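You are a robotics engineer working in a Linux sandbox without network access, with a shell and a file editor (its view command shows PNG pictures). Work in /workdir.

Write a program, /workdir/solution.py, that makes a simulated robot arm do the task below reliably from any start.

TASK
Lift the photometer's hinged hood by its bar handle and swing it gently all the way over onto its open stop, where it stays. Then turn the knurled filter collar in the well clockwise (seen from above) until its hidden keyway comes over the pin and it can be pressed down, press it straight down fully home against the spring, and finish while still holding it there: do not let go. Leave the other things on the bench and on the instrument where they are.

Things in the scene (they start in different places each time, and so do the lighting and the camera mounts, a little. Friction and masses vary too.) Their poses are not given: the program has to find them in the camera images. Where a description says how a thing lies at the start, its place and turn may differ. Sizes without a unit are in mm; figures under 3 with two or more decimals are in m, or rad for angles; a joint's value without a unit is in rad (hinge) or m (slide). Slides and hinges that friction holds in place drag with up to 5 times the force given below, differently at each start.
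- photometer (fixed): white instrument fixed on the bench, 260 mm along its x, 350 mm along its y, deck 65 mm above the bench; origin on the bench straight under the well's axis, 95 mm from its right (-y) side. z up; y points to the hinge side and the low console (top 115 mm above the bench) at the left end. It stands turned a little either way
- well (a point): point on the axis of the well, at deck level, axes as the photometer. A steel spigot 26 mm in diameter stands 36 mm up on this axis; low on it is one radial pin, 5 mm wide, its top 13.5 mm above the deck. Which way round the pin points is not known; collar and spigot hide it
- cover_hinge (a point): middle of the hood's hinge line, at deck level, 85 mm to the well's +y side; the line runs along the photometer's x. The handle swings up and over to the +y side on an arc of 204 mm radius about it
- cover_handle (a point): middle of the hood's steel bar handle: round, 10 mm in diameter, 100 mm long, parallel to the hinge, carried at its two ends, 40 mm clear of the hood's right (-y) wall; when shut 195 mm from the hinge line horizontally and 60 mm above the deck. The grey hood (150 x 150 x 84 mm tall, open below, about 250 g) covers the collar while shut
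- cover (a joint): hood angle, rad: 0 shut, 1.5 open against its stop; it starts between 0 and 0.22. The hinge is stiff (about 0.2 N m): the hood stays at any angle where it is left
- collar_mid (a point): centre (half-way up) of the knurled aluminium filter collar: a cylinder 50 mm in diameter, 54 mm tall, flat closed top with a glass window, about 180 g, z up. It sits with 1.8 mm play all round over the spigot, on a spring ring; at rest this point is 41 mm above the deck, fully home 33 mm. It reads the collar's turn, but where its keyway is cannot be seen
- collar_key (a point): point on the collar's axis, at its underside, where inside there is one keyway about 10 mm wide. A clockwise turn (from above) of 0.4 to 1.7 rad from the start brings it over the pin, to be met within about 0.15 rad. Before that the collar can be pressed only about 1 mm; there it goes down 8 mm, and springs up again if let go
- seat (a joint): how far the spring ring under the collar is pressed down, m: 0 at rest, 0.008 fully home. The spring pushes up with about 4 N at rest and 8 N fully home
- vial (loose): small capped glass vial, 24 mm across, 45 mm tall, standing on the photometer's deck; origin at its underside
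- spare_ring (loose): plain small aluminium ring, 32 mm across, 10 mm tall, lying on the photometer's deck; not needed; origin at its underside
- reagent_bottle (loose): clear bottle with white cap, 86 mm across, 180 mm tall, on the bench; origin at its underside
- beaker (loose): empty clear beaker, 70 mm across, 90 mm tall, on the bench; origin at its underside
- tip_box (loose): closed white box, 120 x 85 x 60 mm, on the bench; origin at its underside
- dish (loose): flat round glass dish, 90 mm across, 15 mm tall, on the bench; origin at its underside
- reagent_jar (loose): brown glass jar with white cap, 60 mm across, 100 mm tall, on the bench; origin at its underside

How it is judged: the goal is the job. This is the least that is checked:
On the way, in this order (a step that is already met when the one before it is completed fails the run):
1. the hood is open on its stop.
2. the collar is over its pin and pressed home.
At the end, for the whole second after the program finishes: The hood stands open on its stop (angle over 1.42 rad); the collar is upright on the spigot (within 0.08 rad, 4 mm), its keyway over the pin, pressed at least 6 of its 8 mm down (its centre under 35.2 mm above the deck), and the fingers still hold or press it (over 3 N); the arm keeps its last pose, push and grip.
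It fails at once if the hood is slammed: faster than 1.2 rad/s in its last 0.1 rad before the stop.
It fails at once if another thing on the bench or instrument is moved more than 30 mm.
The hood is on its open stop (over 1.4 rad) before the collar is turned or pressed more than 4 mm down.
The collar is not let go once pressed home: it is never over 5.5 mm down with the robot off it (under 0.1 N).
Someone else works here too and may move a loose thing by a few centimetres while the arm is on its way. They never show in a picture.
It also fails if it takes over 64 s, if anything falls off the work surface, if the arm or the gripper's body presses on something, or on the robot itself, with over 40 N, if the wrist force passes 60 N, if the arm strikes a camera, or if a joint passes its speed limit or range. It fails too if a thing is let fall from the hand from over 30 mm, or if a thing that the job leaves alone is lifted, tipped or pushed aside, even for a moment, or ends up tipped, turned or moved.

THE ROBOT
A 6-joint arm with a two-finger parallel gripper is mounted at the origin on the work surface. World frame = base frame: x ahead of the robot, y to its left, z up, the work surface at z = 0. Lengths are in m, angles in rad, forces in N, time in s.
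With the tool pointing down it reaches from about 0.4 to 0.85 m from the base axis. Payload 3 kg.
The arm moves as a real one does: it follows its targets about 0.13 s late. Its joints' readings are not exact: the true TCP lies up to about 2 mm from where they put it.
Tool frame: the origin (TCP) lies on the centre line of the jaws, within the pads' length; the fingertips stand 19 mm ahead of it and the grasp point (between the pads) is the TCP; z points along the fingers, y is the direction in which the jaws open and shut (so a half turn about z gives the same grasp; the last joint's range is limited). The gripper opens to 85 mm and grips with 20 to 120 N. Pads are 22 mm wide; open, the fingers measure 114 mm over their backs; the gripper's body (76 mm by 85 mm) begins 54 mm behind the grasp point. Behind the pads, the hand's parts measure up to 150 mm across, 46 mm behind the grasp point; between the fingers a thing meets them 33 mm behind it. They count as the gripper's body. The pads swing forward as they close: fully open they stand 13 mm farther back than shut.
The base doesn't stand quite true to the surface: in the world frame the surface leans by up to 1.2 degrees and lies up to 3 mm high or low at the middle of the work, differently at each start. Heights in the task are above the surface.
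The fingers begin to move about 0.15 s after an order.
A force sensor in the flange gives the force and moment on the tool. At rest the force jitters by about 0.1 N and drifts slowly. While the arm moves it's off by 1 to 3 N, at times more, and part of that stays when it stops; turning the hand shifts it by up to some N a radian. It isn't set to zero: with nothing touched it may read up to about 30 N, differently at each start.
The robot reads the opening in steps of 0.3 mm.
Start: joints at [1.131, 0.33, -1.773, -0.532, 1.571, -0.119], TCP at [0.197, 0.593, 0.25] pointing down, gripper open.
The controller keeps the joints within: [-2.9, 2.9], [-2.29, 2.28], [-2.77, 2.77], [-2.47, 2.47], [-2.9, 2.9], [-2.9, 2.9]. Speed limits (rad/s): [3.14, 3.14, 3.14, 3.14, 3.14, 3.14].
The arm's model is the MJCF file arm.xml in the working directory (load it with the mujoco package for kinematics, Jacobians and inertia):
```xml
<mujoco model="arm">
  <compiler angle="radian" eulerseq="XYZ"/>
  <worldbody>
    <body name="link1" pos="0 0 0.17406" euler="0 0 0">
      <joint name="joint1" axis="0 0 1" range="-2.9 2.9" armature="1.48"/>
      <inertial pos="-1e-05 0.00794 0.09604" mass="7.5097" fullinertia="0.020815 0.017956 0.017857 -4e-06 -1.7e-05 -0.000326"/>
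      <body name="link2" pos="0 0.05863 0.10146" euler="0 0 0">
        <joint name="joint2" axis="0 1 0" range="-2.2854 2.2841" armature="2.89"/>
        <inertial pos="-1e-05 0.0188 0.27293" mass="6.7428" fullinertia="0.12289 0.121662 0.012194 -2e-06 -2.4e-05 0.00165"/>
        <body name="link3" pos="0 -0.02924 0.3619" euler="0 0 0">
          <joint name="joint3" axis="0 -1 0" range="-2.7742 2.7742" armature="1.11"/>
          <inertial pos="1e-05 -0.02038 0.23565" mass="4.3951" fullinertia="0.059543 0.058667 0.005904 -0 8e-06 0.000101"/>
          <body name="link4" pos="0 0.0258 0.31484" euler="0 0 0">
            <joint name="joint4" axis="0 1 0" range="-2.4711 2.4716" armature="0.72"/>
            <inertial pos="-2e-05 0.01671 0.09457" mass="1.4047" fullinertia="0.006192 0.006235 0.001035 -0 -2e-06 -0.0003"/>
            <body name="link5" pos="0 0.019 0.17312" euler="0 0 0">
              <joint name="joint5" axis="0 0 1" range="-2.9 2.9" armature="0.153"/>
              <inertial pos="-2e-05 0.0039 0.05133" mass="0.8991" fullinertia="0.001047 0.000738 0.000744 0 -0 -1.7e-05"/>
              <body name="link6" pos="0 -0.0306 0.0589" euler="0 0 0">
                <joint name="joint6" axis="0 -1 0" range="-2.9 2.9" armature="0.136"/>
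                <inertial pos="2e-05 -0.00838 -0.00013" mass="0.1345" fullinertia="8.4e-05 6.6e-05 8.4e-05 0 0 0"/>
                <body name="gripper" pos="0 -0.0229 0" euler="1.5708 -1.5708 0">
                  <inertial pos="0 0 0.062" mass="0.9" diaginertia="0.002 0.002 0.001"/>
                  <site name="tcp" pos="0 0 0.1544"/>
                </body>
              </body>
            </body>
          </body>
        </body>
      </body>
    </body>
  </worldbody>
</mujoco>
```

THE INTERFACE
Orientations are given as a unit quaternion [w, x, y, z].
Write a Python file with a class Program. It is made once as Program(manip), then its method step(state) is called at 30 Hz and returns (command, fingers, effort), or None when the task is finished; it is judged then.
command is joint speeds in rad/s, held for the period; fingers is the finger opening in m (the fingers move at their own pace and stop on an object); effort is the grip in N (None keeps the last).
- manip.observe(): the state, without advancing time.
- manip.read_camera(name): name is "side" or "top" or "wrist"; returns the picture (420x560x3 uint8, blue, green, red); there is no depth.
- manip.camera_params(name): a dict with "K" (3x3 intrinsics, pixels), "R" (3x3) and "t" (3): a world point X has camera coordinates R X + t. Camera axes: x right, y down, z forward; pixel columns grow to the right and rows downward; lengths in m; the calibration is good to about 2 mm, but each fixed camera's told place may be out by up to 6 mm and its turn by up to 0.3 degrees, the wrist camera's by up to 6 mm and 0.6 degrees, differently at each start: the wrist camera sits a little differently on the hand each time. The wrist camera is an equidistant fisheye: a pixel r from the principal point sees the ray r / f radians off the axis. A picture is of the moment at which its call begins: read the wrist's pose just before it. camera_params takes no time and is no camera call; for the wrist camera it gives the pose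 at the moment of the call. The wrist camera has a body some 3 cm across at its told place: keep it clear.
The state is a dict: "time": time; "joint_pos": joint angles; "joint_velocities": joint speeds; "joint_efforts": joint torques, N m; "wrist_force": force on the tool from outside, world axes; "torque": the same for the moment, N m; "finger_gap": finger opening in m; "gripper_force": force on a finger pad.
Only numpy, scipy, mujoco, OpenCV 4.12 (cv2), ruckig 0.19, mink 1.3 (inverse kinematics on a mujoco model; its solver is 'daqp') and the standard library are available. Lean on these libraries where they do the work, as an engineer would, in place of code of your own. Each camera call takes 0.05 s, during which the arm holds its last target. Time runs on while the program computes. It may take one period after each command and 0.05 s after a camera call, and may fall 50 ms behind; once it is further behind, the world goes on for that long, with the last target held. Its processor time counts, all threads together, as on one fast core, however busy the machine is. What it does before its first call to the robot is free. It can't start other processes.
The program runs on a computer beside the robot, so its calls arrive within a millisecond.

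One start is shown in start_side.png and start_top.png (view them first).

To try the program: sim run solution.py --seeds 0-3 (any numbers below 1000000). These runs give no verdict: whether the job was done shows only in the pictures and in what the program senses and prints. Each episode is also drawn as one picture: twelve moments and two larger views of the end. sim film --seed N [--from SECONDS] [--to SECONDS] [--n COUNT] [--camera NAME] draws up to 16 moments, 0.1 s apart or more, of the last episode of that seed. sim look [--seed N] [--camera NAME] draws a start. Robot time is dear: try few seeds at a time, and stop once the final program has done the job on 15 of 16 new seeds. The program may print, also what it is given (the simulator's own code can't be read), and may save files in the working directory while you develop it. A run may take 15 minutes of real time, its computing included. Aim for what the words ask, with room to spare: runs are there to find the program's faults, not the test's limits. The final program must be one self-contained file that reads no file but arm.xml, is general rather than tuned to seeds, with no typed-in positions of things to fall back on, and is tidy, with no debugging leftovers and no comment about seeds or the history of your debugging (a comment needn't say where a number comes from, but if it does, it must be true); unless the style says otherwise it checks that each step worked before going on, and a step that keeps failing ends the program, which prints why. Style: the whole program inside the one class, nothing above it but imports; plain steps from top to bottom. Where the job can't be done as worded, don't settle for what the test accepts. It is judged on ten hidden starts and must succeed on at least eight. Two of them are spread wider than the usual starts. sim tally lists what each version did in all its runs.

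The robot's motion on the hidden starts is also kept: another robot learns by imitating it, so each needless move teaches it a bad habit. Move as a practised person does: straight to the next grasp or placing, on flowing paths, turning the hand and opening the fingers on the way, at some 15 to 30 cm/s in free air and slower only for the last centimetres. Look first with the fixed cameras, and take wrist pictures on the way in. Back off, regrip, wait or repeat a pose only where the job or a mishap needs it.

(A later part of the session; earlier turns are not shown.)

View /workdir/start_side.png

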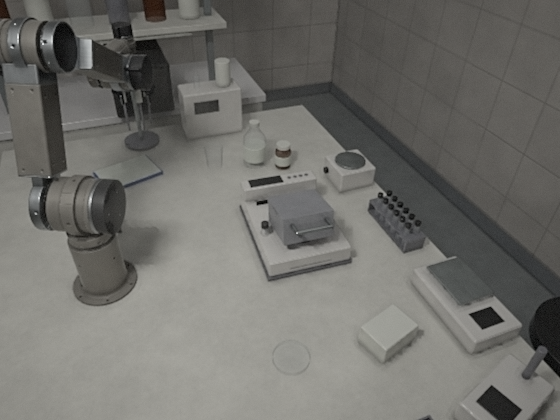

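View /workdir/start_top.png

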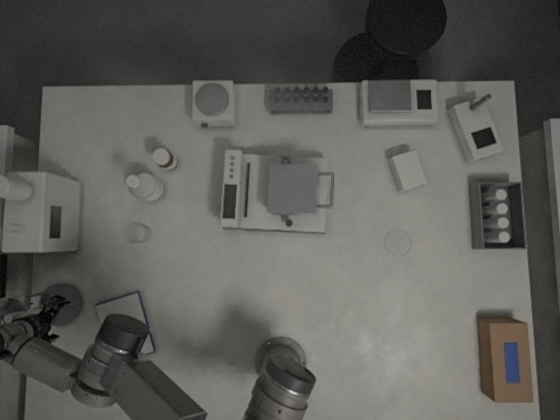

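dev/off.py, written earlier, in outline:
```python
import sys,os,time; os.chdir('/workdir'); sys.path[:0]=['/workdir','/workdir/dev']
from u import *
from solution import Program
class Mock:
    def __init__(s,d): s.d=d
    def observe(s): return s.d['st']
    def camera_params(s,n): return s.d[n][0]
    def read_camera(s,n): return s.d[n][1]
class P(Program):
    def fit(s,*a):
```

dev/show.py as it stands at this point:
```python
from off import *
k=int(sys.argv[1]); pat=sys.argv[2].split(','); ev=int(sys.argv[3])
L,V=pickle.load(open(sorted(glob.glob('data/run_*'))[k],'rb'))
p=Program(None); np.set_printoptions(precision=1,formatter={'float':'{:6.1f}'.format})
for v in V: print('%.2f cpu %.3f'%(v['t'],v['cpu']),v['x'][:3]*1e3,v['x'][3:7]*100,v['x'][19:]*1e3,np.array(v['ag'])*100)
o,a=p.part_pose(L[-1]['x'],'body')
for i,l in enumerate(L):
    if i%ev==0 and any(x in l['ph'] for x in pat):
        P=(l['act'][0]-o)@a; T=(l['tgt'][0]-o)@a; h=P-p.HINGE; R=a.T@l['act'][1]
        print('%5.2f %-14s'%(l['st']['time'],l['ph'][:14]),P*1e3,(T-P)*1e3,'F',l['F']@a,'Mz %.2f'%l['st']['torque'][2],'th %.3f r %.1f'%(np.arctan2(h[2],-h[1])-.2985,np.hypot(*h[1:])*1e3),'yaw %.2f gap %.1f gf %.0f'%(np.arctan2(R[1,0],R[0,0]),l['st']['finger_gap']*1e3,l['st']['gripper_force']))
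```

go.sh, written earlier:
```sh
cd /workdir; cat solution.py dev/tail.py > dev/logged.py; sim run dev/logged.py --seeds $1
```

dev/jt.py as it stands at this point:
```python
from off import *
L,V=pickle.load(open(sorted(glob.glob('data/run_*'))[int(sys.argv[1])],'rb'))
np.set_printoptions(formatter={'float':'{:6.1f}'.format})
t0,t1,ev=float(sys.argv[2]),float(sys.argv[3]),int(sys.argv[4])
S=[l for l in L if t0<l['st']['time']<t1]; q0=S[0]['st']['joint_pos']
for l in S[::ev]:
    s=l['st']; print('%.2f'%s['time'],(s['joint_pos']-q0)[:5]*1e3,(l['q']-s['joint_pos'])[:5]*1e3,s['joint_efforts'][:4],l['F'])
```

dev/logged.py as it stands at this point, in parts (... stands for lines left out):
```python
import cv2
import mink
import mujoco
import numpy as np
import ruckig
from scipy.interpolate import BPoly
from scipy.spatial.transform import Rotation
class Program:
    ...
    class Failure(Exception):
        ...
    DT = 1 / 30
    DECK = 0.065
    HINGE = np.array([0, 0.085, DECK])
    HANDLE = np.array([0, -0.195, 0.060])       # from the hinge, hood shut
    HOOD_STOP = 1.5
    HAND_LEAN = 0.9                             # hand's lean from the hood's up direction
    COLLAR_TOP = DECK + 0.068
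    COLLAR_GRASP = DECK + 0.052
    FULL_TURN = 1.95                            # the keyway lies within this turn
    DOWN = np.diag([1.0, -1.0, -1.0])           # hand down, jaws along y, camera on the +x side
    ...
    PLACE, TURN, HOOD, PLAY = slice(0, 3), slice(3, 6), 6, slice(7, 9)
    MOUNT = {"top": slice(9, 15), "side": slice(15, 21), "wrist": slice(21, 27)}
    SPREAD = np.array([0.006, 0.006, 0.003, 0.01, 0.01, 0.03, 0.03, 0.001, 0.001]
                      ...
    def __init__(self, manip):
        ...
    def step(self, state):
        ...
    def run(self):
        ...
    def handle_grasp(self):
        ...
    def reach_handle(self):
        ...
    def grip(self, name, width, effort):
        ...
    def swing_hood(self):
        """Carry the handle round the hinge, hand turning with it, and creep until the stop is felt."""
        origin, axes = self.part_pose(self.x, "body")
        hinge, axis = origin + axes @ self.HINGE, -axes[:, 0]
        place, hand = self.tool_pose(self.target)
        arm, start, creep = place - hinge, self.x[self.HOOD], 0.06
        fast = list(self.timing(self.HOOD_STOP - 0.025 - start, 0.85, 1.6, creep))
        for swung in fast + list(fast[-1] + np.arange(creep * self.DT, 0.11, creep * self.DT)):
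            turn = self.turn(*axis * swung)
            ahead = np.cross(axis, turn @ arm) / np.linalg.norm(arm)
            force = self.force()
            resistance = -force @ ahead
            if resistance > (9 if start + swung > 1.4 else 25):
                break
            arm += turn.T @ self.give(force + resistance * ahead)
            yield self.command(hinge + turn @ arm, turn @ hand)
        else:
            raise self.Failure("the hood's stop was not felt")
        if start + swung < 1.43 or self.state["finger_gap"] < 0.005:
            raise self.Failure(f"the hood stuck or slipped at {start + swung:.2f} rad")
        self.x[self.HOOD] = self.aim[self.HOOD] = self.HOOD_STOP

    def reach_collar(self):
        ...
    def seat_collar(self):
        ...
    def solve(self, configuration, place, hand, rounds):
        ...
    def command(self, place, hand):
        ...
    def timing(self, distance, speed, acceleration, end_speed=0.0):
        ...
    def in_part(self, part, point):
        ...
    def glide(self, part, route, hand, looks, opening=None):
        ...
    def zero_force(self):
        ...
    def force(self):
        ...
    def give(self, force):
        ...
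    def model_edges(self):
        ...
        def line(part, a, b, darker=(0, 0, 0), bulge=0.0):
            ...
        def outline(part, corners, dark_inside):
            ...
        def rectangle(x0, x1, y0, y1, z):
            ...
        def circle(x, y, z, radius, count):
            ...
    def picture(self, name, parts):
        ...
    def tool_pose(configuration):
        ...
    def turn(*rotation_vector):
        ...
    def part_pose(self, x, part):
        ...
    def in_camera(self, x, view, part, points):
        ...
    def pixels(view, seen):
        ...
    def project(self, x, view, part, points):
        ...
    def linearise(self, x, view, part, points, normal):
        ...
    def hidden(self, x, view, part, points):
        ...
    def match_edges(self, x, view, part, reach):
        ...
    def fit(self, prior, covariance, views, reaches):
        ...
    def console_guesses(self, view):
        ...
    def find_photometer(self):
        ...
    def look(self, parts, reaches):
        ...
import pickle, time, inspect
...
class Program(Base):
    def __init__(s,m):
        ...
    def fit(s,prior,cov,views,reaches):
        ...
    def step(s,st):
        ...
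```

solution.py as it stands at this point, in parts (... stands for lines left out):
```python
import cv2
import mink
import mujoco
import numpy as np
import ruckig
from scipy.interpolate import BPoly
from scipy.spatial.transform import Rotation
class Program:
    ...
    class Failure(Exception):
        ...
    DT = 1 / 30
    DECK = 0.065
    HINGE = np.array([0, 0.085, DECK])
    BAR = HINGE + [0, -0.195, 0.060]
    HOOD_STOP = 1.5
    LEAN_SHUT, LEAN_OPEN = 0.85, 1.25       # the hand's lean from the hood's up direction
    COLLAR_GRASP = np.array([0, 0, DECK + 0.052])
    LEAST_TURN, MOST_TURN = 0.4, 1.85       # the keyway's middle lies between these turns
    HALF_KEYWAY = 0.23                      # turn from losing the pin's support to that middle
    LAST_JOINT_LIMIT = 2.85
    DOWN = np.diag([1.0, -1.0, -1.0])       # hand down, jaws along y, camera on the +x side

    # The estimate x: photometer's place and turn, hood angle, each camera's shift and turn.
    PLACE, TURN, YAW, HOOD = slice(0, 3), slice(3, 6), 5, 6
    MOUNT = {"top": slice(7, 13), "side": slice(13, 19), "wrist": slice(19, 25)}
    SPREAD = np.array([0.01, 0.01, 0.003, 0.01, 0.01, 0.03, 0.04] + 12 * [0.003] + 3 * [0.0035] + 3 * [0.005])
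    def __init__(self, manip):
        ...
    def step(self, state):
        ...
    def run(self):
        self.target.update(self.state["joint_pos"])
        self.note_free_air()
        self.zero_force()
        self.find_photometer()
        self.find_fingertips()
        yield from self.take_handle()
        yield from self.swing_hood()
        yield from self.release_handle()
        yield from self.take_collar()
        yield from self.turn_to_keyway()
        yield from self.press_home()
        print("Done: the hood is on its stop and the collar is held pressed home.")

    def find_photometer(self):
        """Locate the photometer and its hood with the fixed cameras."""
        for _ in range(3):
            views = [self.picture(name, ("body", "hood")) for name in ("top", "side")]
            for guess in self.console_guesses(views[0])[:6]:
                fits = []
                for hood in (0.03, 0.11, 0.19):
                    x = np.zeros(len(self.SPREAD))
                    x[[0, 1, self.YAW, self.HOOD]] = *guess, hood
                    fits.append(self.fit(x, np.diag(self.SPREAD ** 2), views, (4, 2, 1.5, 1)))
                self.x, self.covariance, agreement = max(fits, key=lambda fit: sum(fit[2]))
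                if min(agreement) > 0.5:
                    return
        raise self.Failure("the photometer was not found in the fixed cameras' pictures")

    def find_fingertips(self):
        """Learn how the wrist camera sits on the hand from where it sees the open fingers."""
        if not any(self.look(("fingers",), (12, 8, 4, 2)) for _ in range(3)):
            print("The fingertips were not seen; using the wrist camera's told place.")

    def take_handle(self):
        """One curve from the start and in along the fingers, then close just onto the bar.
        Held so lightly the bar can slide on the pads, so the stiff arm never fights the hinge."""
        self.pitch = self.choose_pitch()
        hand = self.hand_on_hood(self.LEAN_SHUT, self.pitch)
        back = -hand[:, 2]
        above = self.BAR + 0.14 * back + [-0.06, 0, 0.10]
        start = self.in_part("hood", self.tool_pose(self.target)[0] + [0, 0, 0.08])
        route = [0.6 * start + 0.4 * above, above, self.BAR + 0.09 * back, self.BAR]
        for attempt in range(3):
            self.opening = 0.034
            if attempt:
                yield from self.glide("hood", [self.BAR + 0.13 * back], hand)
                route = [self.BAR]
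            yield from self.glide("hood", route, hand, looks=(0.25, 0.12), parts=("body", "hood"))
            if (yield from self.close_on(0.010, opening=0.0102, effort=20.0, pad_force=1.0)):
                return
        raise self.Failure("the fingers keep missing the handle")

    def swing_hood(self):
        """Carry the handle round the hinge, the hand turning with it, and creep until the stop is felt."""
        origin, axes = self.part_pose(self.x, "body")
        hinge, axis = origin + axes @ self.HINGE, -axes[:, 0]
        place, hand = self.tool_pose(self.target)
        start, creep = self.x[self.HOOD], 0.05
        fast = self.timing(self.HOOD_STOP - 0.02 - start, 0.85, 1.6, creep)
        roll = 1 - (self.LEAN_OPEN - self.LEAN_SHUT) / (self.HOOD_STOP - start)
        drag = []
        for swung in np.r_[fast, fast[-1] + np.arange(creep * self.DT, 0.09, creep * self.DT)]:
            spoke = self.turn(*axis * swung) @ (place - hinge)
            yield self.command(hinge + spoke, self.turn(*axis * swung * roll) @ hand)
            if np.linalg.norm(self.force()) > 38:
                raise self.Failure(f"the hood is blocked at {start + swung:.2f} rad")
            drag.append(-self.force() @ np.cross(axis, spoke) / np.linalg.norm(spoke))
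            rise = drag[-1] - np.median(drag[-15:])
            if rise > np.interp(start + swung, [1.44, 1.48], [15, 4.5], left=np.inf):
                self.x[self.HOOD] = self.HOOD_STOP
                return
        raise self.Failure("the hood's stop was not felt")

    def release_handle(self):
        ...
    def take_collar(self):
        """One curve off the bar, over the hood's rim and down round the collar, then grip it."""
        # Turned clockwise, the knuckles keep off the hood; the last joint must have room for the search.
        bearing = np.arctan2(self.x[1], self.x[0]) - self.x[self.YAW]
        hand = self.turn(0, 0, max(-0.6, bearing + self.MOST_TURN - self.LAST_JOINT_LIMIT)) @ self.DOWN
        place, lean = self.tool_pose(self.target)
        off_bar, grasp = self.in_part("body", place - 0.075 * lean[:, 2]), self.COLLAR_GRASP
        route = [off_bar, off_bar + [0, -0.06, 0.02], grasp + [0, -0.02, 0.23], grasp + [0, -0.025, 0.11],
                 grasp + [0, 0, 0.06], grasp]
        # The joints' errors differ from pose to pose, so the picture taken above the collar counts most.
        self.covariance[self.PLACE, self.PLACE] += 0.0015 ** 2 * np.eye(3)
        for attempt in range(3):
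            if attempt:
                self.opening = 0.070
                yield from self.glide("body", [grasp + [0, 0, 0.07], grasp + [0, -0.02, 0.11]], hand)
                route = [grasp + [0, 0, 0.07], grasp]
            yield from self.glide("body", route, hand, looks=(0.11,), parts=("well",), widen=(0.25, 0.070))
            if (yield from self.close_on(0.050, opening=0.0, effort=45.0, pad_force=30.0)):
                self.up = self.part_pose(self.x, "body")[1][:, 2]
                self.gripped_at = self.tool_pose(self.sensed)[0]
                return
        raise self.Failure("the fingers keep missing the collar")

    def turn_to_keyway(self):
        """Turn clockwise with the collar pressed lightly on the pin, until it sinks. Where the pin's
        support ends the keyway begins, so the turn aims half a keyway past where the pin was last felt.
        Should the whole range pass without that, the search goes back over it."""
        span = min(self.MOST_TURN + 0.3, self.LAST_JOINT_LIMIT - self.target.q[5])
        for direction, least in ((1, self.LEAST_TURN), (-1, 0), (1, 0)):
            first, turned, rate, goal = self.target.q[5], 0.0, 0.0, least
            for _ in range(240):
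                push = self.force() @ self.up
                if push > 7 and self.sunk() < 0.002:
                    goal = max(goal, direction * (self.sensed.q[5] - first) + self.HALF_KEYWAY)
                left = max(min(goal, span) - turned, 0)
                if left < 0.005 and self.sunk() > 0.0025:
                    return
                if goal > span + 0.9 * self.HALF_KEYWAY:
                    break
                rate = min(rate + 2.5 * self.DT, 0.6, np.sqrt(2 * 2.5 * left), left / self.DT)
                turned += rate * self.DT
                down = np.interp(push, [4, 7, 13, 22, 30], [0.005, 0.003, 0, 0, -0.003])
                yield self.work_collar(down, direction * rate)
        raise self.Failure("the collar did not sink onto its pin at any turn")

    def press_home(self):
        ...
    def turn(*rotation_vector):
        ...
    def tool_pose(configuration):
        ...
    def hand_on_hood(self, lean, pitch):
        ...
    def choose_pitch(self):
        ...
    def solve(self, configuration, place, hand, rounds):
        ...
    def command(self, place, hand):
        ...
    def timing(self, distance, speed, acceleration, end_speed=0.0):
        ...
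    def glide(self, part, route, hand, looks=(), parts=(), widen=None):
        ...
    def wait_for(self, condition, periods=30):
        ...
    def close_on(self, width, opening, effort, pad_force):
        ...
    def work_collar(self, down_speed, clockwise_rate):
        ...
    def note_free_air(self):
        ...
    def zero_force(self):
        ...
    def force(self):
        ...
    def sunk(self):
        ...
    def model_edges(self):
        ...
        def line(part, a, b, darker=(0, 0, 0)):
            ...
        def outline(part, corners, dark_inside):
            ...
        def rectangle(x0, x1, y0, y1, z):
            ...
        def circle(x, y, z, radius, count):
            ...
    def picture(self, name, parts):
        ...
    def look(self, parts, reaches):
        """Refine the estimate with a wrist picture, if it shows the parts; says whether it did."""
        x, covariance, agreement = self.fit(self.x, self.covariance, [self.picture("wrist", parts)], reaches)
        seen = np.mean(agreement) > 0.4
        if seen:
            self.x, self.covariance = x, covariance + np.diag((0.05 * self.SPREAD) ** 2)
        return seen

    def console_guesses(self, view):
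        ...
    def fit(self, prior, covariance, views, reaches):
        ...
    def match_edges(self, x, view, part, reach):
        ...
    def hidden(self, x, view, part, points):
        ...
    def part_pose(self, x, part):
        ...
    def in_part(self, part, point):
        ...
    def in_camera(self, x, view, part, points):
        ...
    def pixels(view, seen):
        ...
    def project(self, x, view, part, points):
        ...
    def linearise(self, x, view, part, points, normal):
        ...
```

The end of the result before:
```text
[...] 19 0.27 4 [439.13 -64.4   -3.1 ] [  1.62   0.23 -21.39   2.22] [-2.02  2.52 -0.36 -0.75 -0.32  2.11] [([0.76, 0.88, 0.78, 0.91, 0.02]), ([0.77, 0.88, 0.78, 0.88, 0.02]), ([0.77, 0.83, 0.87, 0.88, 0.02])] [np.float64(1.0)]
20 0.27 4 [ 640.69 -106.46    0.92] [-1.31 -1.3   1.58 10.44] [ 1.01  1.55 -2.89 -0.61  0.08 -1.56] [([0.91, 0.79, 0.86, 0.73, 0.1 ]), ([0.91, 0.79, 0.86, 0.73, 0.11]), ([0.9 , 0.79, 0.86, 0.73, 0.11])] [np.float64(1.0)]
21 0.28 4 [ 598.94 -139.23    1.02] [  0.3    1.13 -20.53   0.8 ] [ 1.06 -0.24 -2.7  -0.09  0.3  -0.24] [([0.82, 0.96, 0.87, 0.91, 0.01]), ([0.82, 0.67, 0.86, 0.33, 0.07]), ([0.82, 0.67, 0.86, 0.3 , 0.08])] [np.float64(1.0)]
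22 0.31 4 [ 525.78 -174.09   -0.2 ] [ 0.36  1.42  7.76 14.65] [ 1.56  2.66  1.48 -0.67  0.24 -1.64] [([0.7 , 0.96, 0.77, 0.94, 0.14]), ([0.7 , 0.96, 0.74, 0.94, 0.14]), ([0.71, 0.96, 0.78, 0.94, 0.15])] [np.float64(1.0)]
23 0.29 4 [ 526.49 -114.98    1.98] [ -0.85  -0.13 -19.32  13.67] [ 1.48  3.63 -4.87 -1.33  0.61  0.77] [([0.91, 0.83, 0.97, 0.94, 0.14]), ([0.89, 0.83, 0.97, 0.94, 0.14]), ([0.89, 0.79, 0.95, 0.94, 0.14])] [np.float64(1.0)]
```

```bash
cd /workdir; sed -i 's/if min(agreement) > 0.5:/if np.mean(agreement) > 0.62:/; s/seen = np.mean(agreement) > 0.4/seen = np.mean(agreement) > 0.5/' solution.py
cat > dev/summ.py <<'E'
from off import *
p=Program(None); np.set_printoptions(formatter={'float':'{:.1f}'.format})
for f in sorted(glob.glob('data/run_*'))[int(sys.argv[1]):]:
    L,V=pickle.load(open(f,'rb')); ph=lambda k:[l for l in L if k in l['ph']]
    F=lambda k:max([np.linalg.norm(l['F']) for l in ph(k)] or [0])
    x=ph('swing')[0]['x']; o,a=p.part_pose(x,'body'); h=(ph('release')[-1]['act'][0]-o)@a-p.HINGE
    T=ph('turn_to'); Pp=ph('press'); xe=L[-1]['x']; o,a=p.part_pose(xe,'body')
    print(f[14:-4],'xy %.2f %.2f yaw %.2f th0 %.2f stop %.3f r %.0f gf %.1f'%(*x[:2],x[5],x[6],np.arctan2(h[2],-h[1])-.2985,np.hypot(*h[1:])*1e3,min(l['st']['gripper_force'] for l in ph('swing'))),
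      'F',np.array([F(k) for k in('take_handle','swing','release','take_collar/gl','take_collar/cl','turn','press')]),
      'turn %.2f sunk %.1f end F'%(Pp[-1]['st']['joint_pos'][5]-T[0]['st']['joint_pos'][5],(T[0]['act'][0]-Pp[-1]['act'][0])[2]*1e3),L[-1]['F'],'dx',(xe[:3]-x[:3])*1e3,'ag',[int(100*np.mean(v['ag'])) for v in V[2:] if not v.get('extra')],'T %.1f'%L[-1]['st']['time'])
E
sh dev/go.sh 40-43 | grep -v drawn; python dev/summ.py -4
```

```text
seed 40: ran (14.1 s)
  peaks (forces smoothed over 0.04 s; joint_speed as a share of its limit): {'wrist_N': 15.39, 'joint_speed': 0.31}
  printed:
    Done: the hood is on its stop and the collar is held pressed home.
    log run_1799218472.9
seed 41: ran (17.6 s)
  peaks (forces smoothed over 0.04 s; joint_speed as a share of its limit): {'wrist_N': 15.05, 'joint_speed': 0.36}
  printed:
    Done: the hood is on its stop and the collar is held pressed home.
    log run_1799218472.8
seed 42: ran (14.3 s)
  peaks (forces smoothed over 0.04 s; joint_speed as a share of its limit): {'wrist_N': 15.04, 'joint_speed': 0.32}
  printed:
    Done: the hood is on its stop and the collar is held pressed home.
    log run_1799218472.6
seed 43: ran (15.9 s)
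  peaks (forces smoothed over 0.04 s; joint_speed as a share of its limit): {'wrist_N': 14.56, 'joint_speed': 0.32}
  printed:
    Done: the hood is on its stop and the collar is held pressed home.
    log run_1799218473.2
4 run
18472.6 xy 0.51 -0.02 yaw 0.10 th0 0.09 stop 1.496 r 205 gf 0.0 F [4.5 12.1 13.1 7.2 4.0 14.6 14.8] turn 1.15 sunk 7.6 end F [-1.4 0.7 14.7] dx [-0.7 -1.2 0.9] ag [92, 100, 86, 87, 96] T 13.0
18472.8 xy 0.49 0.10 yaw 0.17 th0 0.06 stop 1.493 r 204 gf 0.0 F [4.4 14.7 12.0 3.9 3.3 14.6 15.5] turn 1.15 sunk 7.9 end F [-2.5 2.0 15.5] dx [-0.5 -1.6 0.3] ag [83, 100, 95, 94, 80, 83, 96] T 16.3
18472.9 xy 0.58 -0.09 yaw -0.22 th0 0.12 stop 1.503 r 204 gf 0.0 F [4.6 9.5 12.8 4.9 5.9 12.9 15.0] turn 0.75 sunk 7.7 end F [-2.6 1.1 14.5] dx [-0.7 1.7 0.2] ag [89, 100, 75, 74, 96] T 12.8
18473.2 xy 0.50 -0.24 yaw 0.17 th0 0.09 stop 1.514 r 205 gf 0.0 F [6.2 10.8 16.0 4.4 4.2 14.7 15.2] turn 1.41 sunk 7.9 end F [-1.8 2.3 14.9] dx [-0.6 2.0 0.0] ag [80, 100, 71, 79, 97] T 14.6
```

```bash
cd /workdir; python - <<'E'
import sys; sys.path.insert(0,'/workdir/dev')
from off import *
for f in sorted(glob.glob('data/run_*'))[1:]:
    L,V=pickle.load(open(f,'rb'))
    i=[k for k,l in enumerate(L) if l['st']['finger_gap']<.014][0]
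    print(f[14:],' '.join('%.1f/%.1f'%(l['st']['finger_gap']*1e3,l['st']['gripper_force']) for l in L[i:i+8]),'|',' '.join('%.1f'%(l['st']['gripper_force']) for l in L[i+8:i+80:5]))
E
```

```text
17657.2.pkl 13.4/0.0 10.7/2.1 10.4/3.4 10.4/3.1 10.4/3.1 10.4/3.1 10.4/3.0 10.4/4.0 | 5.6 5.2 5.3 5.2 4.5 3.2 3.5 2.1 2.1 2.0 1.9 1.8 1.8 9.9 0.0
17657.3.pkl 13.4/0.0 10.7/1.7 10.4/2.0 10.4/1.7 10.4/1.6 10.4/1.6 10.4/1.4 10.4/1.6 | 2.4 2.6 2.6 2.6 2.4 2.2 1.9 1.8 0.8 0.8 0.7 0.6 0.6 8.4 0.0
17815.0.pkl 13.4/0.0 10.4/0.0 10.4/0.5 10.4/0.2 10.4/0.1 10.4/0.0 10.4/0.0 10.4/0.6 | 2.9 4.1 4.1 4.0 3.7 3.5 3.2 1.4 1.4 1.3 1.2 1.2 7.6 0.2 0.0
17815.4.pkl 13.4/0.0 10.4/0.0 10.4/1.1 10.4/0.8 10.4/0.8 10.4/0.5 10.4/0.0 10.4/0.9 | 1.1 2.4 2.9 3.4 3.4 3.2 2.9 2.5 2.0 1.5 1.4 1.3 1.3 1.5 4.4
17815.8.pkl 13.4/1.2 10.7/1.1 10.4/1.0 10.4/0.9 10.4/0.9 10.4/0.9 10.4/0.9 10.4/0.7 | 0.0 2.0 2.3 2.9 2.8 2.6 2.3 2.3 1.1 1.0 0.9 0.8 5.1 0.0 0.0
17816.1.pkl 13.4/0.0 10.4/0.5 10.4/0.3 10.4/0.3 10.4/0.2 10.4/0.0 10.4/0.0 10.4/0.0 | 0.1 2.1 2.7 2.4 2.2 2.0 1.8 1.6 1.2 0.6 0.5 0.5 0.4 0.4 4.1
17914.3.pkl 13.4/0.0 10.4/0.3 10.4/1.1 10.4/0.6 10.4/0.5 10.4/0.5 10.4/0.2 10.4/0.0 | 0.8 3.3 3.7 4.1 4.3 4.2 3.8 3.3 2.8 3.5 1.8 1.7 1.6 1.6 5.1
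17923.8.pkl 13.4/0.0 10.7/3.5 10.4/1.2 10.4/1.0 10.4/1.0 10.4/0.9 10.4/0.0 10.4/1.4 | 1.7 3.5 3.8 4.0 4.0 3.8 3.5 3.1 2.6 2.1 1.9 1.9 1.8 1.9 4.7
18472.6.pkl 13.4/1.3 10.7/1.3 10.4/0.9 10.4/0.8 10.4/0.7 10.4/0.4 10.4/0.2 10.4/0.1 | 0.0 2.8 3.2 3.8 3.1 2.7 2.4 2.1 1.9 1.7 1.3 1.3 1.1 1.1 1.1
18472.8.pkl 13.4/1.8 10.7/0.9 10.4/0.7 10.4/0.7 10.4/0.7 10.4/0.7 10.4/0.7 10.4/0.7 | 0.9 0.7 0.7 0.7 0.7 0.0 0.0 0.0 0.0 0.0 0.0 0.0 0.0 0.0 0.0
18472.9.pkl 13.4/1.4 10.7/1.2 10.4/0.9 10.4/0.7 10.4/0.6 10.4/0.6 10.4/0.4 10.4/0.3 | 0.0 3.1 3.2 2.9 2.5 2.2 1.9 1.8 1.2 1.1 1.1 1.0 0.9 0.9 0.9
18473.2.pkl 13.4/2.0 10.7/1.9 10.4/1.8 10.4/1.7 10.4/1.7 10.4/1.4 10.4/0.5 10.4/0.0 | 1.3 2.6 3.0 3.2 3.1 2.9 2.7 2.4 2.2 2.0 1.8 1.6 1.5 1.4 1.4
```

```bash
cd /workdir; sed -i 's/opening=0.0102, effort=20.0, pad_force=1.0/opening=0.0098, effort=20.0, pad_force=1.0/' solution.py; sh dev/go.sh 41,44,45,46 | grep -v drawn || true; python dev/summ.py -4;  python - <<'E'
import sys; sys.path.insert(0,'/workdir/dev')
from off import *
for f in sorted(glob.glob('data/run_*'))[-4:]:
    L,V=pickle.load(open(f,'rb'))
    i=[k for k,l in enumerate(L) if l['st']['finger_gap']<.014][0]
    print(f[14:],' '.join('%.1f/%.1f'%(l['st']['finger_gap']*1e3,l['st']['gripper_force']) for l in L[i:i+8]),'|',' '.join('%.1f'%(l['st']['gripper_force']) for l in L[i+8:i+80:5]))
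E
```

```text
seed 41: ran (14.2 s)
  peaks (forces smoothed over 0.04 s; joint_speed as a share of its limit): {'wrist_N': 16.17, 'joint_speed': 0.36}
  printed:
    Done: the hood is on its stop and the collar is held pressed home.
    log run_1799218575.9
seed 44: ran (14.33 s)
  peaks (forces smoothed over 0.04 s; joint_speed as a share of its limit): {'wrist_N': 17.66, 'joint_speed': 0.28}
  printed:
    Done: the hood is on its stop and the collar is held pressed home.
    log run_1799218577.9
seed 45: ran (14.87 s)
  peaks (forces smoothed over 0.04 s; joint_speed as a share of its limit): {'wrist_N': 18.64, 'joint_speed': 0.31}
  printed:
    Done: the hood is on its stop and the collar is held pressed home.
    log run_1799218578.3
seed 46: ran (14.43 s)
  peaks (forces smoothed over 0.04 s; joint_speed as a share of its limit): {'wrist_N': 16.39, 'joint_speed': 0.31}
  printed:
    Done: the hood is on its stop and the collar is held pressed home.
    log run_1799218578.3
4 run
18473.2 xy 0.50 -0.24 yaw 0.17 th0 0.09 stop 1.514 r 205 gf 0.0 F [6.2 10.8 16.0 4.4 4.2 14.7 15.2] turn 1.41 sunk 7.9 end F [-1.8 2.3 14.9] dx [-0.6 2.0 0.0] ag [80, 100, 71, 79, 97] T 14.6
18575.9 xy 0.48 0.10 yaw 0.17 th0 0.07 stop 1.498 r 204 gf 2.9 F [4.4 13.8 13.9 4.4 1.4 14.1 15.2] turn 1.19 sunk 7.9 end F [-3.8 0.2 14.7] dx [-0.3 -0.3 0.4] ag [83, 100, 95, 94, 96] T 12.9
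18577.9 xy 0.56 -0.15 yaw 0.24 th0 0.19 stop 1.498 r 202 gf 1.4 F [8.6 17.6 13.7 3.2 6.7 14.2 15.0] turn 1.03 sunk 7.7 end F [-2.9 1.1 14.8] dx [-0.3 0.2 -0.1] ag [87, 100, 77, 85, 96] T 13.0
18578.3 xy 0.56 -0.14 yaw 0.06 th0 0.10 stop 1.504 r 206 gf 1.1 F [4.7 11.2 9.8 5.2 15.6 14.2 15.6] turn 0.85 sunk 7.7 end F [-3.5 -0.2 15.3] dx [-0.4 0.2 0.7] ag [82, 100, 86, 90, 87] T 13.1
18473.2.pkl 13.4/2.0 10.7/1.9 10.4/1.8 10.4/1.7 10.4/1.7 10.4/1.4 10.4/0.5 10.4/0.0 | 1.3 2.6 3.0 3.2 3.1 2.9 2.7 2.4 2.2 2.0 1.8 1.6 1.5 1.4 1.4
18575.9.pkl 13.4/1.8 10.4/0.9 10.0/2.9 10.0/3.2 10.0/3.3 10.0/3.2 10.0/3.2 10.0/3.1 | 3.6 4.3 4.3 4.1 4.0 4.0 4.0 4.1 4.2 3.5 3.4 3.5 3.5 3.5 3.4
18577.9.pkl 13.4/2.7 10.4/1.4 10.0/2.9 10.0/3.3 10.0/3.3 10.0/3.3 10.0/3.2 10.0/3.3 | 3.4 5.1 5.4 4.8 4.3 4.2 4.2 4.2 4.2 4.1 4.1 3.8 3.8 3.7 4.0
18578.3.pkl 13.4/2.0 10.4/1.1 10.0/3.6 10.0/3.9 10.0/3.9 10.0/3.9 10.0/3.7 10.0/3.9 | 3.9 4.3 4.2 4.1 4.0 3.9 3.8 3.7 3.6 3.5 3.4 3.1 2.9 2.8 2.8
```

```bash
cd /workdir; sed -i 's/t0:.1f/t0:.4f/g' dev/tail.py; python dev/show.py -1 take_collar 2 | tail -22 | cut -c1-175; python - <<'E'
import sys; sys.path.insert(0,'/workdir/dev')
from off import *
L,V=pickle.load(open(sorted(glob.glob('data/run_*'))[-1],'rb'))
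P=np.array([l['act'][0] for l in L]);t=np.array([l['st']['time'] for l in L]); v=np.linalg.norm(np.diff(P,axis=0),axis=1)/np.diff(t)
print(' '.join('%.1f:%d'%(a,b*100) for a,b in zip(t[::3],v[::3])))
E
sim film --seed 46 --from 2.8 --to 10.3 --n 16
```

```bash
cd /workdir; cat > dev/probe.py <<'E'
Base2=Program
class Program(Base2):
    def run(s):
        yield from Base2.run(s)
        yield from s.probe()
    def probe(s):
        def mv(w=0):
            p,h=s.tool_pose(s.target); return s.command(p,s.turn(*-s.up*w/30)@h)
        y0=s.sensed.q[5]; out=[]
        for sg in (1,-1):
            m=[]
            for i in range(100):
                yield mv(sg*0.25); m.append(s.state['torque'][2])
                if i>12 and sg*(m[-1]-np.median(m[6:]))>0.13: break
            out.append(round(float(s.sensed.q[5]-y0),3))
        print('window (cw, ccw)',out)
E
cat solution.py dev/tail.py dev/probe.py > dev/probed.py; sim run dev/probed.py --seeds 47-49 | grep -v drawn
cat > dev/fault.py <<'E'
Base2=Program
class Program(Base2):
    n=0; m=0
    def glide(s,part,route,hand,**k):
        s.n+=1
        if s.n==1: route=route[:-1]+[route[-1]-0.035*hand[:,2]]
        if s.n==4: route=route[:-1]+[route[-1]+[0,0,0.045]]
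        print('glide',s.n,part,round(s.state['time'],1))
        yield from Base2.glide(s,part,route,hand,**k)
    def turn_to_keyway(s):
        s.fake=True; s.q5=s.target.q[5]
        yield from Base2.turn_to_keyway(s)
        print('keyway at',s.target.q[5]-s.q5,s.state['time'])
    def work_collar(s,d,r):
        if r<0: s.fake=False
        return Base2.work_collar(s,0 if s.fake else d,r)
    def force(s):
        return s.up*10 if getattr(s,'fake',0) else Base2.force(s)
E
cat solution.py dev/tail.py dev/fault.py > dev/faulty.py; sim run dev/faulty.py --seeds 50
```

```text
 8.78 take_collar/gl [   1.5   93.4  322.9] [  -1.0  -49.0   -7.6] F [  -0.8    0.5   -0.5] Mz 0.00 th 1.305 r 258.0 yaw -0.09 gap 34.1 gf 0
 8.85 take_collar/gl [   1.1   75.3  323.6] [  -0.6  -46.5  -20.7] F [  -1.8    0.8    2.2] Mz 0.01 th 1.235 r 258.7 yaw -0.14 gap 35.4 gf 0
 8.92 take_collar/gl [   0.2   57.9  317.0] [   0.3  -41.9  -29.4] F [  -1.7   -0.1   -2.5] Mz 0.00 th 1.165 r 253.4 yaw -0.19 gap 44.8 gf 0
 8.98 take_collar/gl [   2.3   41.2  309.9] [  -1.9  -35.0  -39.8] F [  -0.6    0.8    0.8] Mz 0.01 th 1.095 r 248.8 yaw -0.25 gap 54.8 gf 0
 9.05 take_collar/gl [   3.1   27.0  297.4] [  -2.7  -27.6  -46.0] F [  -1.2    0.9    0.2] Mz 0.01 th 1.028 r 239.5 yaw -0.32 gap 64.5 gf 0
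 9.12 take_collar/gl [   3.3   16.0  281.1] [  -2.9  -20.8  -49.3] F [  -0.2    0.3    0.2] Mz 0.02 th 0.963 r 226.8 yaw -0.38 gap 69.8 gf 0
 9.23 take_collar/gl [   3.3    3.8  250.8] [  -3.0  -10.3  -38.6] F [  -1.7   -0.5   -3.2] Mz -0.00 th 0.860 r 202.8 yaw -0.47 gap 70.1 gf 0
 9.30 take_collar/gl [   3.4    0.5  238.0] [  -3.2   -6.9  -44.9] F [  -1.0    0.5   -0.7] Mz 0.01 th 0.818 r 192.6 yaw -0.50 gap 70.1 gf 0
 9.37 take_collar/gl [   3.8   -1.4  222.6] [  -3.6   -3.7  -47.2] F [  -0.1   -0.5   -1.5] Mz 0.02 th 0.771 r 179.7 yaw -0.53 gap 70.1 gf 0
 9.43 take_collar/gl [   3.8   -2.0  204.9] [  -3.8   -1.5  -45.0] F [  -0.5    0.9   -0.6] Mz 0.03 th 0.716 r 164.8 yaw -0.56 gap 70.1 gf 0
 9.50 take_collar/gl [   3.8   -1.5  187.4] [  -3.8   -0.5  -40.5] F [  -0.1    0.4   -1.9] Mz 0.01 th 0.657 r 149.9 yaw -0.58 gap 70.1 gf 0
 9.57 take_collar/gl [   3.7   -0.6  171.5] [  -3.7   -0.3  -35.2] F [  -0.2    1.4   -1.2] Mz 0.03 th 0.595 r 136.6 yaw -0.58 gap 70.1 gf 0
 9.63 take_collar/gl [   3.4   -0.1  157.6] [  -3.4   -0.2  -29.5] F [   0.8    0.7   -1.7] Mz 0.02 th 0.529 r 125.8 yaw -0.59 gap 70.1 gf 0
 9.70 take_collar/gl [   3.1    0.2  146.0] [  -3.1   -0.3  -23.8] F [   0.3    0.5   -2.8] Mz 0.03 th 0.464 r 117.3 yaw -0.59 gap 70.1 gf 0
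 9.77 take_collar/gl [   2.9    0.4  136.8] [  -2.9   -0.4  -18.0] F [  -1.3   -0.3   -1.4] Mz 0.01 th 0.405 r 111.0 yaw -0.59 gap 70.1 gf 0
 9.83 take_collar/gl [   2.7    0.5  130.1] [  -2.7   -0.5  -12.7] F [   0.1   -0.7   -1.3] Mz 0.02 th 0.357 r 106.7 yaw -0.59 gap 70.1 gf 0
 9.90 take_collar/gl [   2.5    0.7  125.2] [  -2.5   -0.7   -8.2] F [  -0.5   -0.1   -1.5] Mz 0.02 th 0.321 r 103.6 yaw -0.60 gap 70.1 gf 0
 9.97 take_collar/cl [   2.1    1.0  121.9] [  -2.1   -1.0   -4.9] F [   0.0    1.3   -1.5] Mz -0.01 th 0.297 r 101.5 yaw -0.60 gap 70.1 gf 0
10.03 take_collar/cl [   1.8    1.2  120.1] [  -1.8   -1.2   -3.1] F [  -0.4    0.8   -0.9] Mz 0.01 th 0.283 r 100.3 yaw -0.60 gap 70.1 gf 0
10.10 take_collar/cl [   1.5    1.4  119.1] [  -1.5   -1.4   -2.2] F [  -0.3    0.8   -0.5] Mz 0.01 th 0.276 r 99.6 yaw -0.60 gap 70.1 gf 0
10.17 take_collar/cl [   1.4    1.5  118.6] [  -1.4   -1.5   -1.6] F [  -0.1   -0.0   -0.5] Mz 0.03 th 0.272 r 99.3 yaw -0.60 gap 64.1 gf 0
10.23 take_collar/cl [   1.2    1.5  118.3] [  -1.2   -1.5   -1.3] F [  -0.1    0.3    0.6] Mz 0.03 th 0.269 r 99.0 yaw -0.60 gap 54.4 gf 1
0.0:0 0.2:0 0.3:1 0.5:5 0.6:11 0.7:16 0.8:22 0.8:26 0.9:28 1.1:29 1.1:30 1.2:30 1.4:30 1.4:30 1.6:30 1.6:30 1.8:30 1.9:30 1.9:29 2.0:29 2.1:29 2.2:29 2.4:29 2.5:29 2.5:29 2.6:29 2.8:29 2.9:29 3.0:29 3.0:30 3.2:19 3.3:25 3.4:29 3.5:29 3.6:27 3.8:22 3.9:26 4.0:25 4.0:19 4.2:16 4.2:10 4.3:7 4.5:4 4.5:2 4.7:1 4.8:1 4.8:0 5.0:0 5.0:2 5.2:4 5.2:8 5.3:11 5.5:14 5.5:16 5.7:17 5.8:17 5.8:17 6.0:17 6.0:17 6.2:17 6.2:17 6.3:17 6.5:17 6.5:17 6.7:15 6.8:13 6.8:9 7.0:5 7.0:3 7.2:1 7.2:0 7.3:0 7.5:0 7.5:1 7.7:0 7.8:0 7.8:0 8.0:0 8.1:0 8.2:0 8.2:2 8.3:10 8.4:14 8.6:18 8.7:22 8.8:26 8.8:27 8.9:27 9.1:29 9.2:27 9.3:22 9.4:26 9.5:24 9.6:20 9.7:14 9.8:9 9.9:5 10.0:2 10.1:0 10.2:0 10.3:0 10.4:0 10.5:0 10.6:0 10.7:0 10.8:0 10.9:0 11.0:0 11.1:0 11.2:0 11.3:0 11.4:0 11.5:0 11.6:0 11.7:0 11.8:0 11.9:0 12.0:0 12.1:1 12.2:0 12.3:0 12.4:0 12.5:0 12.6:0 12.7:0 12.8:0 12.9:0 13.0:0 13.1:0
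picture: /workdir/pics/part_0_46.png
```

```text
seed 47: ran (17.63 s)
  peaks (forces smoothed over 0.04 s; joint_speed as a share of its limit): {'wrist_N': 17.58, 'joint_speed': 0.36}
  printed:
    Done: the hood is on its stop and the collar is held pressed home.
    window (cw, ccw) [0.301, -0.286]
    log run_1799218702.4580
seed 48: ran (17.83 s)
  peaks (forces smoothed over 0.04 s; joint_speed as a share of its limit): {'wrist_N': 19.84, 'joint_speed': 0.34}
  printed:
    Done: the hood is on its stop and the collar is held pressed home.
    window (cw, ccw) [0.351, -0.211]
    log run_1799218702.5840
seed 49: ran (17.97 s)
  peaks (forces smoothed over 0.04 s; joint_speed as a share of its limit): {'wrist_N': 16.61, 'joint_speed': 0.27}
  printed:
    Done: the hood is on its stop and the collar is held pressed home.
    window (cw, ccw) [0.335, -0.195]
    log run_1799218702.3560
3 run
seed 50: ran (24.85 s)
  peaks (forces smoothed over 0.04 s; joint_speed as a share of its limit): {'wrist_N': 14.24, 'joint_speed': 0.25}
  printed:
    glide 1 hood 0.0
    glide 2 hood 5.3
    glide 3 hood 6.3
    glide 4 body 10.8
    glide 5 body 13.8
    glide 6 body 14.8
    keyway at 1.004594237560818 22.2167
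    Done: the hood is on its stop and the collar is held pressed home.
    log run_1799218808.5676
seed 50 drawn, picture: /workdir/pics/film_46_50.png
1 run
```

View /workdir/pics/part_0_46.png

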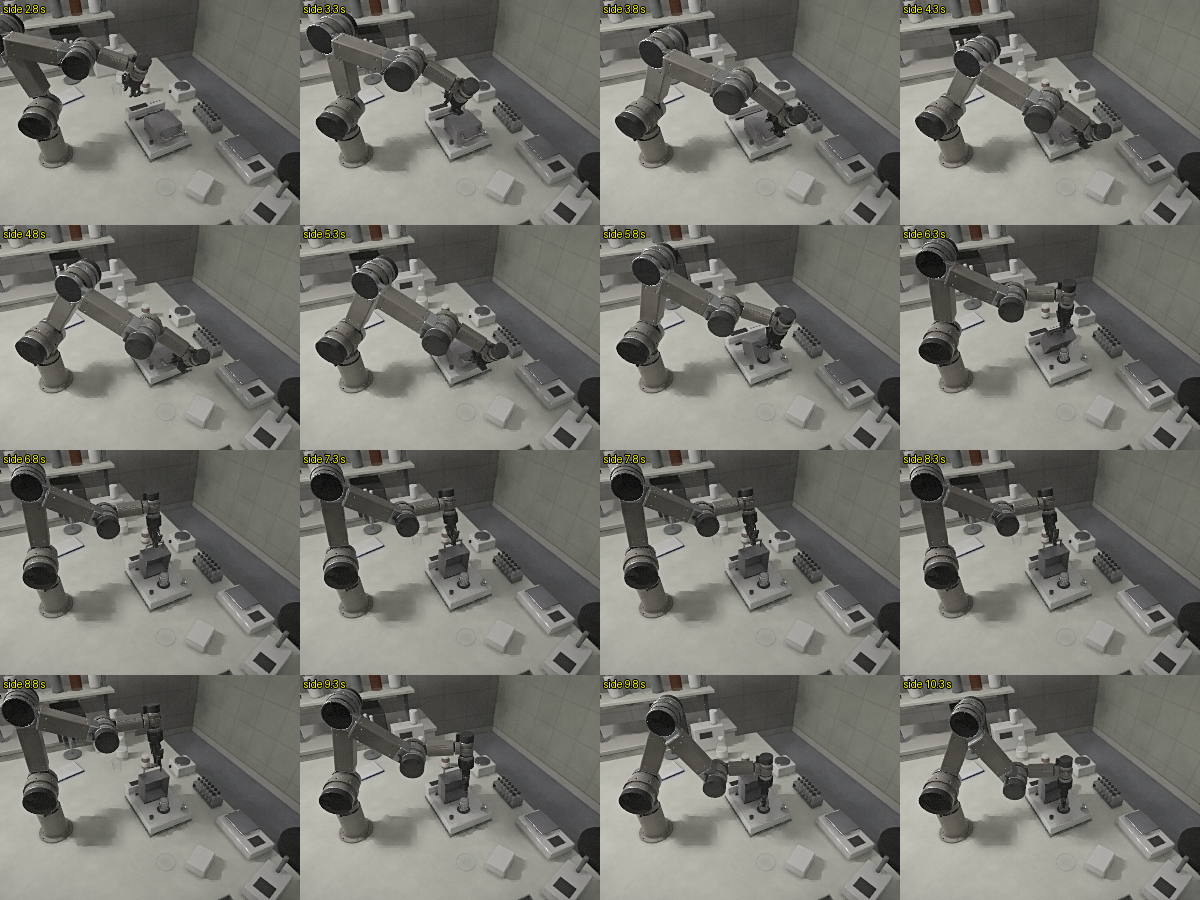

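```bash
cd /workdir; python - <<'E'
s=open('solution.py').read()
def rep(a,b,n=1):
    global s
    assert s.count(a)==n,(a,s.count(a))
    s=s.replace(a,b)
rep('HALF_KEYWAY = 0.23 ','HALF_KEYWAY = 0.26 ')
rep('''        self.pitch = self.choose_pitch()
        hand = self.hand_on_hood(self.LEAN_SHUT, self.pitch)
''','''        hand = self.hand_on_hood(self.LEAN_SHUT, self.choose_pitch())
''')
rep('self.x[self.HOOD], 0.05','self.x[self.HOOD], 0.06')
rep('self.HOOD_STOP - 0.02 - start','self.HOOD_STOP - 0.015 - start')
rep('''                self.x[self.HOOD] = self.HOOD_STOP
                return
''','''                print(f"Hood swung from {start:.2f} rad; stop felt at {start + swung:.2f} rad.")
                self.x[self.HOOD] = self.HOOD_STOP
                return
''')
rep('''        print("Done: the hood is on its stop and the collar is held pressed home.")
''','''        print(f"Done: collar held home, {1000 * self.sunk():.1f} mm down, with {self.force() @ self.up:.0f} N.")
''')
rep('''self.sunk() > 0.0025:
                    return
''','''self.sunk() > 0.0025:
                    print(f"Keyway met after a clockwise turn of {direction * turned:.2f} rad.")
                    return
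''')
rep('''            if attempt:
                yield from self.glide("hood"''','''            if attempt:
                print("Missed the handle; backing off to look again.")
                yield from self.glide("hood"''')
rep('''            if attempt:
                self.opening = 0.070
''','''            if attempt:
                print("Missed the collar; backing off to look again.")
                self.opening = 0.070
''')
open('solution.py','w').write(s)
E
sim run solution.py --seeds 100-107 | grep -v -e drawn -e printed
```

```text
seed 100: ran (13.37 s)
  peaks (forces smoothed over 0.04 s; joint_speed as a share of its limit): {'wrist_N': 15.64, 'joint_speed': 0.35}
    Hood swung from 0.19 rad; stop felt at 1.51 rad.
    Keyway met after a clockwise turn of 0.62 rad.
    Done: collar held home, 7.7 mm down, with 15 N.
seed 101: ran (14.83 s)
  peaks (forces smoothed over 0.04 s; joint_speed as a share of its limit): {'wrist_N': 16.02, 'joint_speed': 0.29}
    Hood swung from 0.09 rad; stop felt at 1.50 rad.
    Keyway met after a clockwise turn of 1.22 rad.
    Done: collar held home, 7.8 mm down, with 15 N.
seed 102: ran (13.6 s)
  peaks (forces smoothed over 0.04 s; joint_speed as a share of its limit): {'wrist_N': 15.82, 'joint_speed': 0.38}
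    Hood swung from 0.14 rad; stop felt at 1.50 rad.
    Keyway met after a clockwise turn of 0.94 rad.
    Done: collar held home, 7.8 mm down, with 15 N.
seed 103: ran (14.83 s)
  peaks (forces smoothed over 0.04 s; joint_speed as a share of its limit): {'wrist_N': 18.8, 'joint_speed': 0.35}
    Hood swung from 0.11 rad; stop felt at 1.51 rad.
    Keyway met after a clockwise turn of 1.16 rad.
    Done: collar held home, 7.5 mm down, with 15 N.
seed 104: ran (14.33 s)
  peaks (forces smoothed over 0.04 s; joint_speed as a share of its limit): {'wrist_N': 15.17, 'joint_speed': 0.34}
    Hood swung from 0.04 rad; stop felt at 1.50 rad.
    Keyway met after a clockwise turn of 1.14 rad.
    Done: collar held home, 7.6 mm down, with 15 N.
seed 105: ran (14.4 s)
  peaks (forces smoothed over 0.04 s; joint_speed as a share of its limit): {'wrist_N': 15.68, 'joint_speed': 0.32}
    Hood swung from 0.12 rad; stop felt at 1.51 rad.
    Keyway met after a clockwise turn of 1.26 rad.
    Done: collar held home, 7.8 mm down, with 14 N.
seed 106: ran (14.1 s)
  peaks (forces smoothed over 0.04 s; joint_speed as a share of its limit): {'wrist_N': 15.45, 'joint_speed': 0.36}
    Hood swung from 0.11 rad; stop felt at 1.50 rad.
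    Keyway met after a clockwise turn of 0.92 rad.
    Done: collar held home, 7.7 mm down, with 15 N.
seed 107: ran (13.33 s)
  peaks (forces smoothed over 0.04 s; joint_speed as a share of its limit): {'wrist_N': 14.68, 'joint_speed': 0.28}
    Hood swung from 0.13 rad; stop felt at 1.50 rad.
    Keyway met after a clockwise turn of 0.50 rad.
    Done: collar held home, 7.9 mm down, with 15 N.
8 run
```

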